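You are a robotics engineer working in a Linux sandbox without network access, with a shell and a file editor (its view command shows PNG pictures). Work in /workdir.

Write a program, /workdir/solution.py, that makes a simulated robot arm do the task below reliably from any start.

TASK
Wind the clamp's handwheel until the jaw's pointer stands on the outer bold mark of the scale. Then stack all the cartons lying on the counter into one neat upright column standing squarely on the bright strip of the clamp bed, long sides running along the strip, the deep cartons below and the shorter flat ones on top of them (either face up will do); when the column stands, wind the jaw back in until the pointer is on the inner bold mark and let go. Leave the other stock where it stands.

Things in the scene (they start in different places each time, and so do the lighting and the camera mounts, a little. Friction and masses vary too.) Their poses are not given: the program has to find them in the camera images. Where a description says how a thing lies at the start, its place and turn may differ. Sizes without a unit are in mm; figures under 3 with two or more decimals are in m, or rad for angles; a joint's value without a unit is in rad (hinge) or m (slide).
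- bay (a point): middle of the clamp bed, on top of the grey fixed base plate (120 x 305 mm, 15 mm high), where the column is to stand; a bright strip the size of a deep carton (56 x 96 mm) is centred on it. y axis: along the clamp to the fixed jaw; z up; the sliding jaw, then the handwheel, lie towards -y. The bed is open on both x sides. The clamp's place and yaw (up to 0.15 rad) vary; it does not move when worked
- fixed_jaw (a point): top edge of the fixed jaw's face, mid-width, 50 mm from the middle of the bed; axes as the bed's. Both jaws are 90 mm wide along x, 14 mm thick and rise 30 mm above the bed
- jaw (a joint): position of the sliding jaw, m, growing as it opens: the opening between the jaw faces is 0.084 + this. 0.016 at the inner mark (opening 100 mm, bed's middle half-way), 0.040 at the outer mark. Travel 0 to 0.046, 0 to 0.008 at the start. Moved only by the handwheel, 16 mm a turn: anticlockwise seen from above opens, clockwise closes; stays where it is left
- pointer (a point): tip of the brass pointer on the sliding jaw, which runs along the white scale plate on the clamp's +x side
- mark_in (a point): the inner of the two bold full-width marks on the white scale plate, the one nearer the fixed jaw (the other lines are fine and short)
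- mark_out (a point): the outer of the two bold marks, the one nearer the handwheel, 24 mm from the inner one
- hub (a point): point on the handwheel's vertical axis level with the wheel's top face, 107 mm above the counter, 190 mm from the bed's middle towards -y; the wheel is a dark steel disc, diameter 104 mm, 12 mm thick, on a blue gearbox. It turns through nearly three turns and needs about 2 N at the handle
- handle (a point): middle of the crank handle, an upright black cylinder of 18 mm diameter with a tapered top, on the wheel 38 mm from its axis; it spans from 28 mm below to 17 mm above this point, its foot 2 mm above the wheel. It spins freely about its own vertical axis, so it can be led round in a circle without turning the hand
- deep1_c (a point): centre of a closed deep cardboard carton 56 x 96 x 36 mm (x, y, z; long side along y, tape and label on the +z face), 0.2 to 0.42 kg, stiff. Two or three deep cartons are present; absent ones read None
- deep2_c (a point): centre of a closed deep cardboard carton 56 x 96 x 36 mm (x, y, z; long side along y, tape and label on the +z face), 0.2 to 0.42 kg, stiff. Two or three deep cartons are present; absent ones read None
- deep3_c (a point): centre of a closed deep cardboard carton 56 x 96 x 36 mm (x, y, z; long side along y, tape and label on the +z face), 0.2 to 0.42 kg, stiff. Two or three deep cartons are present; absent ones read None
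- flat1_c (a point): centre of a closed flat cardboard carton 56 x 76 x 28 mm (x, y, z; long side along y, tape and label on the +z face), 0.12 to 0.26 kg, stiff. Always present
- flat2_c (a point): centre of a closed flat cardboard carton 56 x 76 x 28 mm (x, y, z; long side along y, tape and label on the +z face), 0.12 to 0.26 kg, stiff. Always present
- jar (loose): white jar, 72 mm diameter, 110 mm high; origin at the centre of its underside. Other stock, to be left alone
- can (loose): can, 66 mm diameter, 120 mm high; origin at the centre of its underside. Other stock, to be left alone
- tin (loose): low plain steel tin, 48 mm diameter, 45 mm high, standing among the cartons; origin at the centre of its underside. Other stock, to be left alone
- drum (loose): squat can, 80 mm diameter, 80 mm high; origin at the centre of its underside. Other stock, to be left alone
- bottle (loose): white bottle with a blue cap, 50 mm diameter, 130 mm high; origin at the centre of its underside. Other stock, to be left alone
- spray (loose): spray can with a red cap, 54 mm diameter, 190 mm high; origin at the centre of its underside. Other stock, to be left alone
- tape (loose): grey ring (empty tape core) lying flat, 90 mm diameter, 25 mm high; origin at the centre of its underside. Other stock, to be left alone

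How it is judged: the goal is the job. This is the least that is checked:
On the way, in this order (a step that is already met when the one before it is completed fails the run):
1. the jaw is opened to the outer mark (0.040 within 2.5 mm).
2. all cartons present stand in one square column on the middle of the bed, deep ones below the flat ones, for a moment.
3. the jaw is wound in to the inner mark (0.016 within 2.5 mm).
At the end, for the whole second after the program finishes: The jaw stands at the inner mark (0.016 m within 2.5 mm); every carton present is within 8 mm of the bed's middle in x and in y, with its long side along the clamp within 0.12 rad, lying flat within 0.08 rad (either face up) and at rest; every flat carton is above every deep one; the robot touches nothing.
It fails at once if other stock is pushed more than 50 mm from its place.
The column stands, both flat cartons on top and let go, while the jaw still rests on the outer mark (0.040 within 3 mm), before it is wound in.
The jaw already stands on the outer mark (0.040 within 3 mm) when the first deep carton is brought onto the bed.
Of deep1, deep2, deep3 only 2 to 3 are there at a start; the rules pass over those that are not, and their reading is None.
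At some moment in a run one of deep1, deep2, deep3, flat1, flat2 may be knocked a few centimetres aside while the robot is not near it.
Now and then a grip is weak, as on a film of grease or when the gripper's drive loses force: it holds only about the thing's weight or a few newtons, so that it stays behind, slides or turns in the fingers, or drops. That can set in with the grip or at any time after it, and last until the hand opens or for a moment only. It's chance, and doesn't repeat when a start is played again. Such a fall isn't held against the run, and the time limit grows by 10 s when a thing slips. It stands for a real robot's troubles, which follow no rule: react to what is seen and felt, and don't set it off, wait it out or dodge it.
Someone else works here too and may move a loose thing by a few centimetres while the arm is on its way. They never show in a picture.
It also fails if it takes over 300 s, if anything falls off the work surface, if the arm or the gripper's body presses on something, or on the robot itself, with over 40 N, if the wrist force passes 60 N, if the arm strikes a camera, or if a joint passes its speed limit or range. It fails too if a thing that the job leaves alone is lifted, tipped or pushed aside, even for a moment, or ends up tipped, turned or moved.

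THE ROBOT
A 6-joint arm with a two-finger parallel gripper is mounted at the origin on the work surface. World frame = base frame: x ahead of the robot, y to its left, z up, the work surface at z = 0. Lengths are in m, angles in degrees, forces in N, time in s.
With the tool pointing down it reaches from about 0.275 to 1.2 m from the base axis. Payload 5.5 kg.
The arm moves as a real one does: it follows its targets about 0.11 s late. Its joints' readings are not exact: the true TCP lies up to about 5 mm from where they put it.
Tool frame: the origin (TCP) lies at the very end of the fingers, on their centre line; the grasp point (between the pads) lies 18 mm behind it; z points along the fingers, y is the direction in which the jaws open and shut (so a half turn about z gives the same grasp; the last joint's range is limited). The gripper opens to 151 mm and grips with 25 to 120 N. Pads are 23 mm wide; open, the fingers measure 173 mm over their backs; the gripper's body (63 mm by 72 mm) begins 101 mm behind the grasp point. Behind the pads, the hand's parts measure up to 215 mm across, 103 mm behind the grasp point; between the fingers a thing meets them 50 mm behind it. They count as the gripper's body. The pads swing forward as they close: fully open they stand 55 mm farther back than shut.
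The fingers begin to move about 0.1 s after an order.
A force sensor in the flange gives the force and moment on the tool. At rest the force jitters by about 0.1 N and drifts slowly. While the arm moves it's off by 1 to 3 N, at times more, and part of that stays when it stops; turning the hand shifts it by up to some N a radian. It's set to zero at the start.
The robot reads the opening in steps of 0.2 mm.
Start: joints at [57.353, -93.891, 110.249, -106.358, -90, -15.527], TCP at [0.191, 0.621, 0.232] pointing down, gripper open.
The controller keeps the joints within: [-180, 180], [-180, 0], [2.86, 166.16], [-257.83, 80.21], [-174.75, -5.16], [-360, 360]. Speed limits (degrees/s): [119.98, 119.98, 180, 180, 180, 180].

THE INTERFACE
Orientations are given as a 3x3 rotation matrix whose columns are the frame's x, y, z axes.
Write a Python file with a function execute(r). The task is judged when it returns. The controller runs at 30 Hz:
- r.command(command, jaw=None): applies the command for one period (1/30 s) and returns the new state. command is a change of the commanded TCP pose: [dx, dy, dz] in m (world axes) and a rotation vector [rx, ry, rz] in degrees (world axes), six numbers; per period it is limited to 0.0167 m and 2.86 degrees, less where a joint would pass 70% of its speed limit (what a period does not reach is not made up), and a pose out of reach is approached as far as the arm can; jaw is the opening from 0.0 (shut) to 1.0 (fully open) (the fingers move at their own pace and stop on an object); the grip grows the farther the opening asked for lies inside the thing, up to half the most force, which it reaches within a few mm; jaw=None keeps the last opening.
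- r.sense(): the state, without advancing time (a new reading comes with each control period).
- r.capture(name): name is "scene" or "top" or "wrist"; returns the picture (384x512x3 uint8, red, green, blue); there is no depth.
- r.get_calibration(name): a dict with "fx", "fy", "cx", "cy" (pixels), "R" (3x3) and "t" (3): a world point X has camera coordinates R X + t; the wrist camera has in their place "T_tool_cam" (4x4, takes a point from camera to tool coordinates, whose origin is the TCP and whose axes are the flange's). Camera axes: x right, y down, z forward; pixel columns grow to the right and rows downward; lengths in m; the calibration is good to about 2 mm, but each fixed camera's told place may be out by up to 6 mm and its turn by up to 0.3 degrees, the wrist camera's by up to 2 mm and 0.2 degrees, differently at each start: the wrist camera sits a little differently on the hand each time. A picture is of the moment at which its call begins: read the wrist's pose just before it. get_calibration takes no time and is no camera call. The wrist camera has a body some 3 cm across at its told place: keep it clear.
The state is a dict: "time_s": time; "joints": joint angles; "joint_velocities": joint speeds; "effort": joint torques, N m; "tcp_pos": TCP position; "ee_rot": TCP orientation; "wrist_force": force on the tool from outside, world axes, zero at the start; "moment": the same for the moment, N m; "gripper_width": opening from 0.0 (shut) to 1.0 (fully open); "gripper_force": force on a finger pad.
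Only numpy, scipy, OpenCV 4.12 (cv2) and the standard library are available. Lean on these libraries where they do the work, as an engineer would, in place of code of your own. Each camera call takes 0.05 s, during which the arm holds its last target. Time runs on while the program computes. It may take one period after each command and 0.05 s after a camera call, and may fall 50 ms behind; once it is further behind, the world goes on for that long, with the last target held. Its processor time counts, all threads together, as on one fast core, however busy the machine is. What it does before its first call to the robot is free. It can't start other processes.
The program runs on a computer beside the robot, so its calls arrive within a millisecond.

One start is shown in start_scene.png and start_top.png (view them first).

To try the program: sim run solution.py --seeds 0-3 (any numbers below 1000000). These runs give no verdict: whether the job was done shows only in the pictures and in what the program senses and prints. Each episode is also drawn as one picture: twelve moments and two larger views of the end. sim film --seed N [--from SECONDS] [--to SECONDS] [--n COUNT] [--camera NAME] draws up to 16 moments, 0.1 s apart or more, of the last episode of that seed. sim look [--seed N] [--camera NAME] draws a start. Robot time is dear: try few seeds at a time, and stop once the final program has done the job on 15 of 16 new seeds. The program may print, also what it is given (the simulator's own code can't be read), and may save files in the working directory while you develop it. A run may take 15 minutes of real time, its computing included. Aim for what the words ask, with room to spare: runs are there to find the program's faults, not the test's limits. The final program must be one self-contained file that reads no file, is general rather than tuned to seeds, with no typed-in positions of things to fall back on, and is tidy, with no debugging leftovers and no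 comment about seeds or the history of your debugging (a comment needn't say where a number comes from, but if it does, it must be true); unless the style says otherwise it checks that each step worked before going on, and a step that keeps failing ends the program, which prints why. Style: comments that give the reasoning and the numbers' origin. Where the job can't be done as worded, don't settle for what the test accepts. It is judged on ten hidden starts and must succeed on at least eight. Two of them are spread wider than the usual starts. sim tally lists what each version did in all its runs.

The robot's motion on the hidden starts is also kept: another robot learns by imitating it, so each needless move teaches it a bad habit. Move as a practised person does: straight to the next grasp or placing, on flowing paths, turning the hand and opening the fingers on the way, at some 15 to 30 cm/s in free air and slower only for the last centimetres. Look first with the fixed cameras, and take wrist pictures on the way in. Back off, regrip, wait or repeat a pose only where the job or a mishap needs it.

View /workdir/start_scene.png

View /workdir/start_top.png

```bash
cd /workdir; ls -la; sim --help; sim run --help; sim look --help; sim film --help; nproc; python3 -c "import cv2,scipy,numpy;print(cv2.__version__,scipy.__version__,numpy.__version__)"
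```

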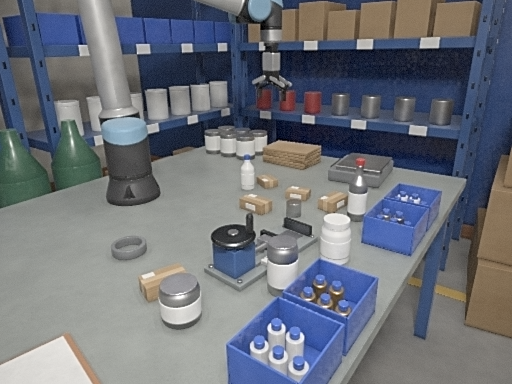

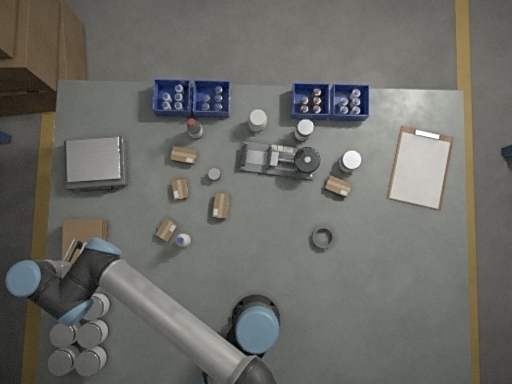

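```text
total 576
drwxr-xr-x  3 agent agent   4096 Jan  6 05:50 .
drwxr-xr-x 23 root  root    4096 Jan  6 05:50 ..
drwxr-xr-x  2 agent agent   4096 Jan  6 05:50 pics
-rw-r--r--  1 agent agent 311833 Jan  1  1970 start_scene.png
-rw-r--r--  1 agent agent 261363 Jan  1  1970 start_top.png
usage: sim [-h] {run,look,film,tally} ...

positional arguments:
  {run,look,film,tally}

options:
  -h, --help            show this help message and exit
usage: sim run [-h] [--seeds SEEDS] [--film] program

positional arguments:
  program

options:
  -h, --help     show this help message and exit
  --seeds SEEDS
  --film
usage: sim look [-h] [--seed SEED] [--camera CAMERA]

options:
  -h, --help       show this help message and exit
  --seed SEED
  --camera CAMERA
usage: sim film [-h] [--seed SEED] [--from START] [--to STOP] [--n N]
                [--camera CAMERA]

options:
  -h, --help       show this help message and exit
  --seed SEED
  --from START
  --to STOP
  --n N
  --camera CAMERA
4
4.12.0 1.16.1 2.3.5
```

```bash
cd /workdir; ls -la pics; for s in 0 1 2; do sim look --seed $s; done; sim look --seed 0 --camera top; sim look --seed 0 --camera wrist; ls -la pics; sim tally
```

```text
total 8
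drwxr-xr-x 2 agent agent 4096 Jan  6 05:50 .
drwxr-xr-x 3 agent agent 4096 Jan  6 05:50 ..
picture: /workdir/pics/look_1.png
picture: /workdir/pics/look_2.png
picture: /workdir/pics/look_3.png
picture: /workdir/pics/look_4.png
picture: /workdir/pics/look_5.png
total 1476
drwxr-xr-x 2 agent agent   4096 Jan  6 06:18 .
drwxr-xr-x 3 agent agent   4096 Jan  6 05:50 ..
-rw-r--r-- 1 agent agent 323943 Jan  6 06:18 look_1.png
-rw-r--r-- 1 agent agent 319405 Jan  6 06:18 look_2.png
-rw-r--r-- 1 agent agent 324751 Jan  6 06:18 look_3.png
-rw-r--r-- 1 agent agent 257360 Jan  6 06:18 look_4.png
-rw-r--r-- 1 agent agent 268336 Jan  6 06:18 look_5.png
no runs yet
```

```bash
cd /workdir; mkdir -p dev/looks; for s in $(seq 0 23); do p=$(sim look --seed $s --camera top | sed 's/picture: //'); mv $p dev/looks/top_$s.png;  p=$(sim look --seed $s --camera scene | sed 's/picture: //'); mv $p dev/looks/scene_$s.png; done
python3 -c "
import cv2,numpy as np
ims=[cv2.resize(cv2.imread(f'dev/looks/top_{s}.png')[70:310,100:420],None,fx=2,fy=2,interpolation=cv2.INTER_CUBIC) for s in range(12)]
print(cv2.imread('dev/looks/top_0.png').shape)
cv2.imwrite('dev/m.png',np.vstack([np.hstack(ims[i*3:i*3+3]) for i in range(4)]))
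"
```

View /workdir/dev/m.png

View /workdir/pics/look_5.png

```text
(384, 512, 3)
```

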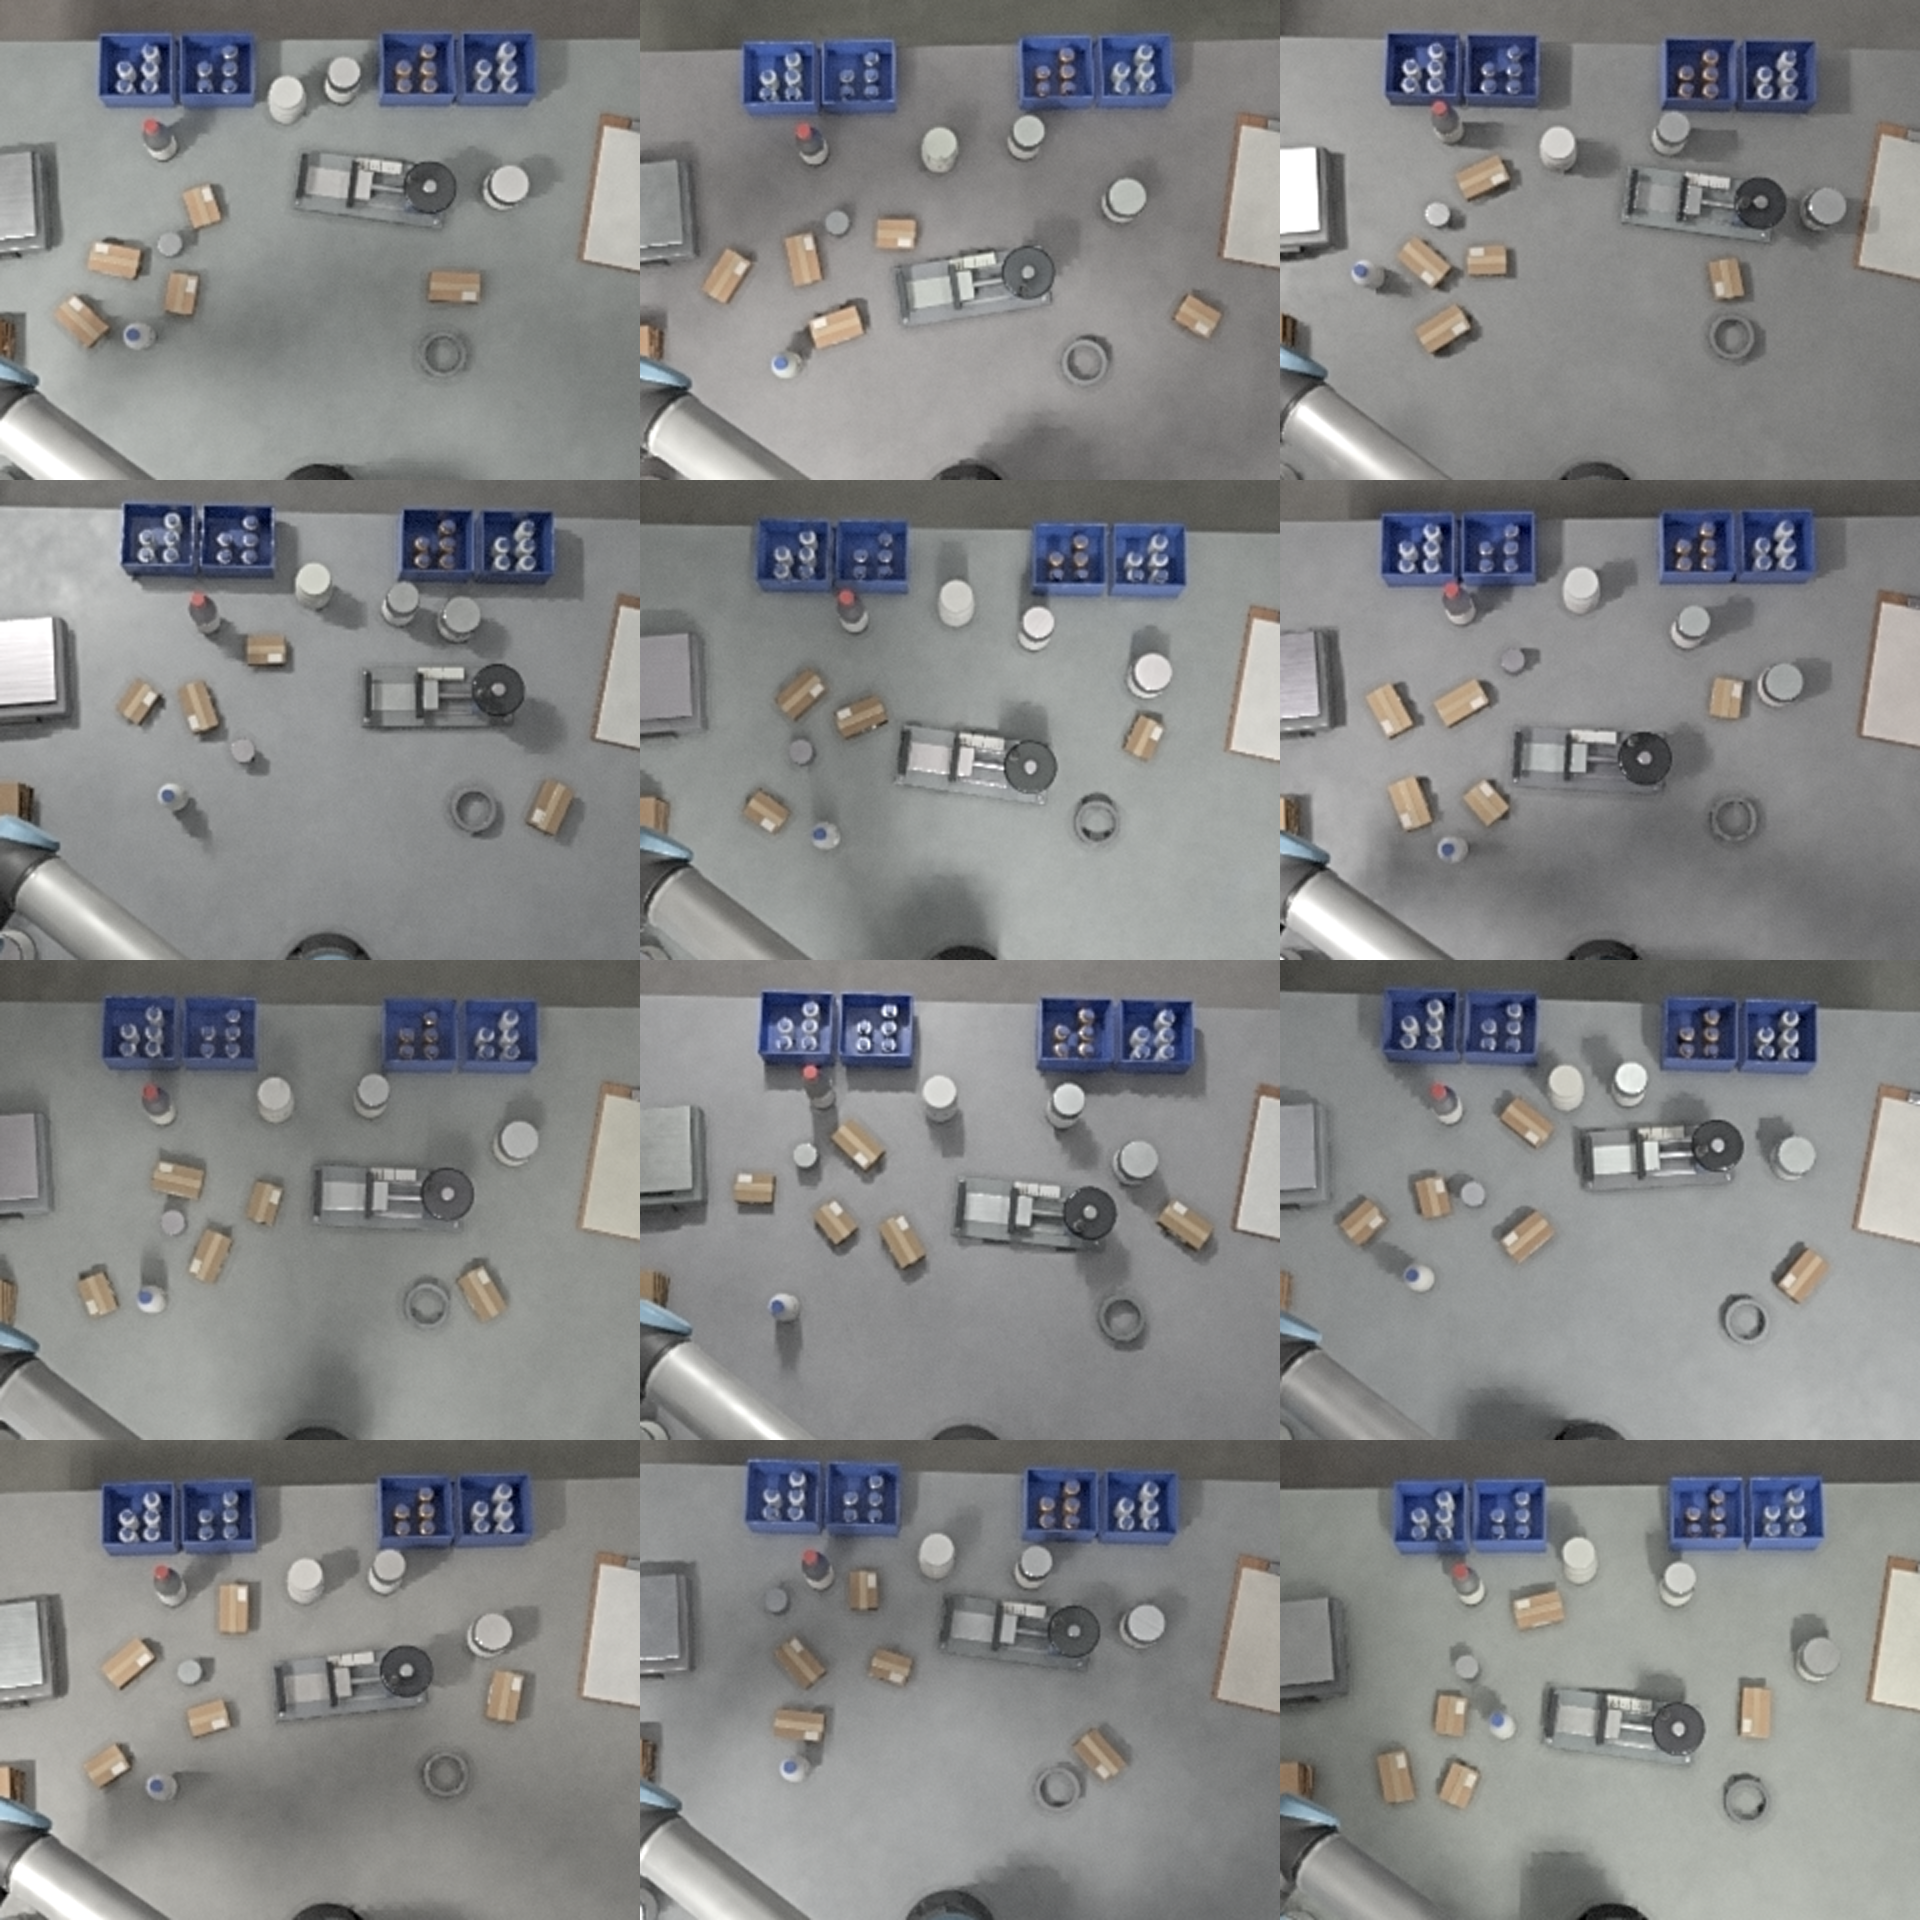

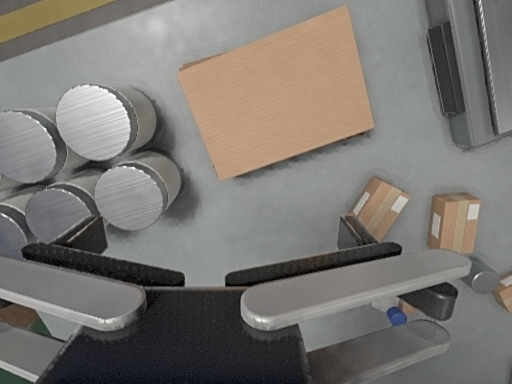

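```bash
cd /workdir; cat > dev/probe.py <<'E'
import numpy as np, pickle
from scipy.spatial.transform import Rotation as Ro
def execute(r):
    np.set_printoptions(precision=4,suppress=True)
    cal={n:r.get_calibration(n) for n in('scene','top','wrist')}
    print(cal); s=r.sense(); print(s)
    log=[]
    def snap(tag):
        for n in('wrist','top','scene'):
            s=r.sense(); log.append((tag,n,s,r.capture(n)))
    snap('start')
    st=dict(p=np.array(s['tcp_pos']),R=np.array(s['ee_rot']))
    def go(p,yaw,T,jaw=None):
        c,sn=np.cos(np.radians(yaw)),np.sin(np.radians(yaw))
        R=np.array([[c,sn,0],[sn,-c,0],[0,0,-1.]])
        d=np.array(p)-st['p']; w=Ro.from_matrix(R@st['R'].T).as_rotvec(degrees=True)
        n=int(T*30); u=np.linspace(0,1,n+1); u=np.diff(u*u*(3-2*u))
        for k in u: s=r.command(list(d*k)+list(w*k),jaw)
        for i in range(10): s=r.command([0]*6)
        st['p']=np.array(p);st['R']=R
        print(p,yaw,s['tcp_pos'],s['joints'],s['gripper_width'],s['wrist_force'])
    R=st['R'];y0=np.degrees(np.arctan2(R[1,0],R[0,0]));print('yaw',y0)
    yb=round(y0/90)*90
    go([.45,.3,.25],yb,2,.6);snap('a')
    go([.6,-.05,.25],yb,2,.6);snap('b')
    go([.6,-.25,.25],yb,1.5,.3);snap('c')
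    go([.6,-.25,.22],yb-90,2,.3);snap('d')
    go([.6,-.1,.22],yb-90,1.5,.0);snap('e')
    for i in range(40):
        s=r.command([0]*6,1.0);print(round(s['gripper_width'],3),end=' ')
    snap('f')
    pickle.dump((cal,log),open('dev/probe.pkl','wb'))
E
sim run dev/probe.py --seeds 0
python3 -c "
import pickle,cv2,numpy as np
cal,log=pickle.load(open('dev/probe.pkl','rb'))
w=[l[3][...,::-1] for l in log if l[1]=='wrist'][1:]
s=[l[3][...,::-1] for l in log if l[1]=='scene'][1:]
cv2.imwrite('dev/m.png',np.vstack([np.hstack(w[:3]),np.hstack(w[3:]),np.hstack(s[:3]),np.hstack(s[3:])]))"
```

View /workdir/dev/m.png

```text
seed 0: ran (14.35 s)
  peaks (forces smoothed over 0.04 s; joint_speed as a share of its limit): {'wrist_N': 1.03, 'joint_speed': 0.37}
  printed:
    {'scene': {'fx': 378.24854815047024, 'fy': 378.24854815047024, 'cx': 252.62097718503884, 'cy': 188.63434697841484, 'R': array([[ 0.8201,  0.5722,  0.0017],
           [ 0.2279, -0.3238, -0.9182],
           [-0.5249,  0.7534, -0.396 ]]), 't': array([-0.4579, -0.0106,  1.361 ])}, 'top': {'fx': 475.4639478806173, 'fy': 475.4639478806173, 'cx': 249.3667061118904, 'cy': 187.331768390007, 'R': array([[-0.0073, -1.    ,  0.0004],
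           [-0.9896,  0.0072, -0.1439],
           [ 0.1439, -0.0015, -0.9896]]), 't': array([0.0418, 0.5416, 1.8359])}, 'wrist': {'fx': 283.538497564947, 'fy': 283.538497564947, 'cx': 251.5437749333683, 'cy': 187.94541034610597, 'T_tool_cam': array([[ 0.0003, -0.9514, -0.308 ,  0.0831],
           [ 1.    ,  0.0005, -0.0004,  0.019 ],
           [ 0.0006, -0.308 ,  0.9514, -0.2236],
           [ 0.    ,  0.    ,  0.    ,  1.    ]])}}
    {'time_s': 0.0, 'joints': array([  57.3529,  -93.8907,  110.2489, -106.3581,  -90.0001,  -15.5277]), 'joint_velocities': array([ 0.0931, -0.0521, -0.1814, -0.063 , -0.1441, -0.0061]), 'effort': array([  0.0139, -40.3734, -47.1682,  -4.5278,   0.0099,   0.0062]), 'tcp_pos': array([0.1914, 0.6212, 0.232 ]), 'ee_rot': array([[ 0.2944,  0.9557,  0.    ],
           [ 0.9557, -0.2944, -0.    ],
           [-0.    ,  0.    , -1.    ]]), 'wrist_force': array([0., 0., 0.]), 'moment': array([-0.0001, -0.0009,  0.0005]), 'gripper_force': 0.0, 'gripper_width': 0.9994827586206897}
    yaw 72.88055772627898
    [0.45, 0.3, 0.25] 90 [0.45 0.3  0.25] [  14.9217 -105.6991  117.9716 -102.2721  -89.9995  -75.0753] 0.599396551724138 [-3.2015  0.4016 -0.1561]
    [0.6, -0.05, 0.25] 90 [ 0.6  -0.05  0.25] [ -21.5624  -99.2078  113.0222 -103.8138  -90.     -111.5606] 0.599396551724138 [-2.813   0.4594  0.0009]
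    [0.6, -0.25, 0.25] 90 [ 0.6  -0.25  0.25] [ -38.1477  -94.3654  108.8131 -104.4472  -89.9995 -128.1458] 0.30043103448275865 [-2.969   0.7505 -0.0064]
    [0.6, -0.25, 0.22] 0 [ 0.6  -0.25  0.22] [ -38.1467  -93.5415  111.1849 -107.6436  -89.9996  -38.1487] 0.30043103448275865 [ 7.3012 -7.7631  0.3397]
    [0.6, -0.1, 0.22] 0 [ 0.6  -0.1   0.22] [ -26.0831  -97.7512  114.9285 -107.1778  -90.0001  -26.0842] 0.0 [ 6.8075 -8.1868 -0.2825]
    -0.0 -0.0 -0.0 0.025 0.06 0.095 0.13 0.166 0.201 0.236 0.271 0.308 0.343 0.378 0.413 0.448 0.484 0.519 0.554 0.591 0.626 0.661 0.696 0.731 0.766 0.802 0.837 0.871 0.901 0.929 0.956 0.978 0.997 0.999 0.999 0.999 0.999 0.999 0.999 0.999 
seed 0 drawn, picture: /workdir/pics/film_1_0.png
1 run
```

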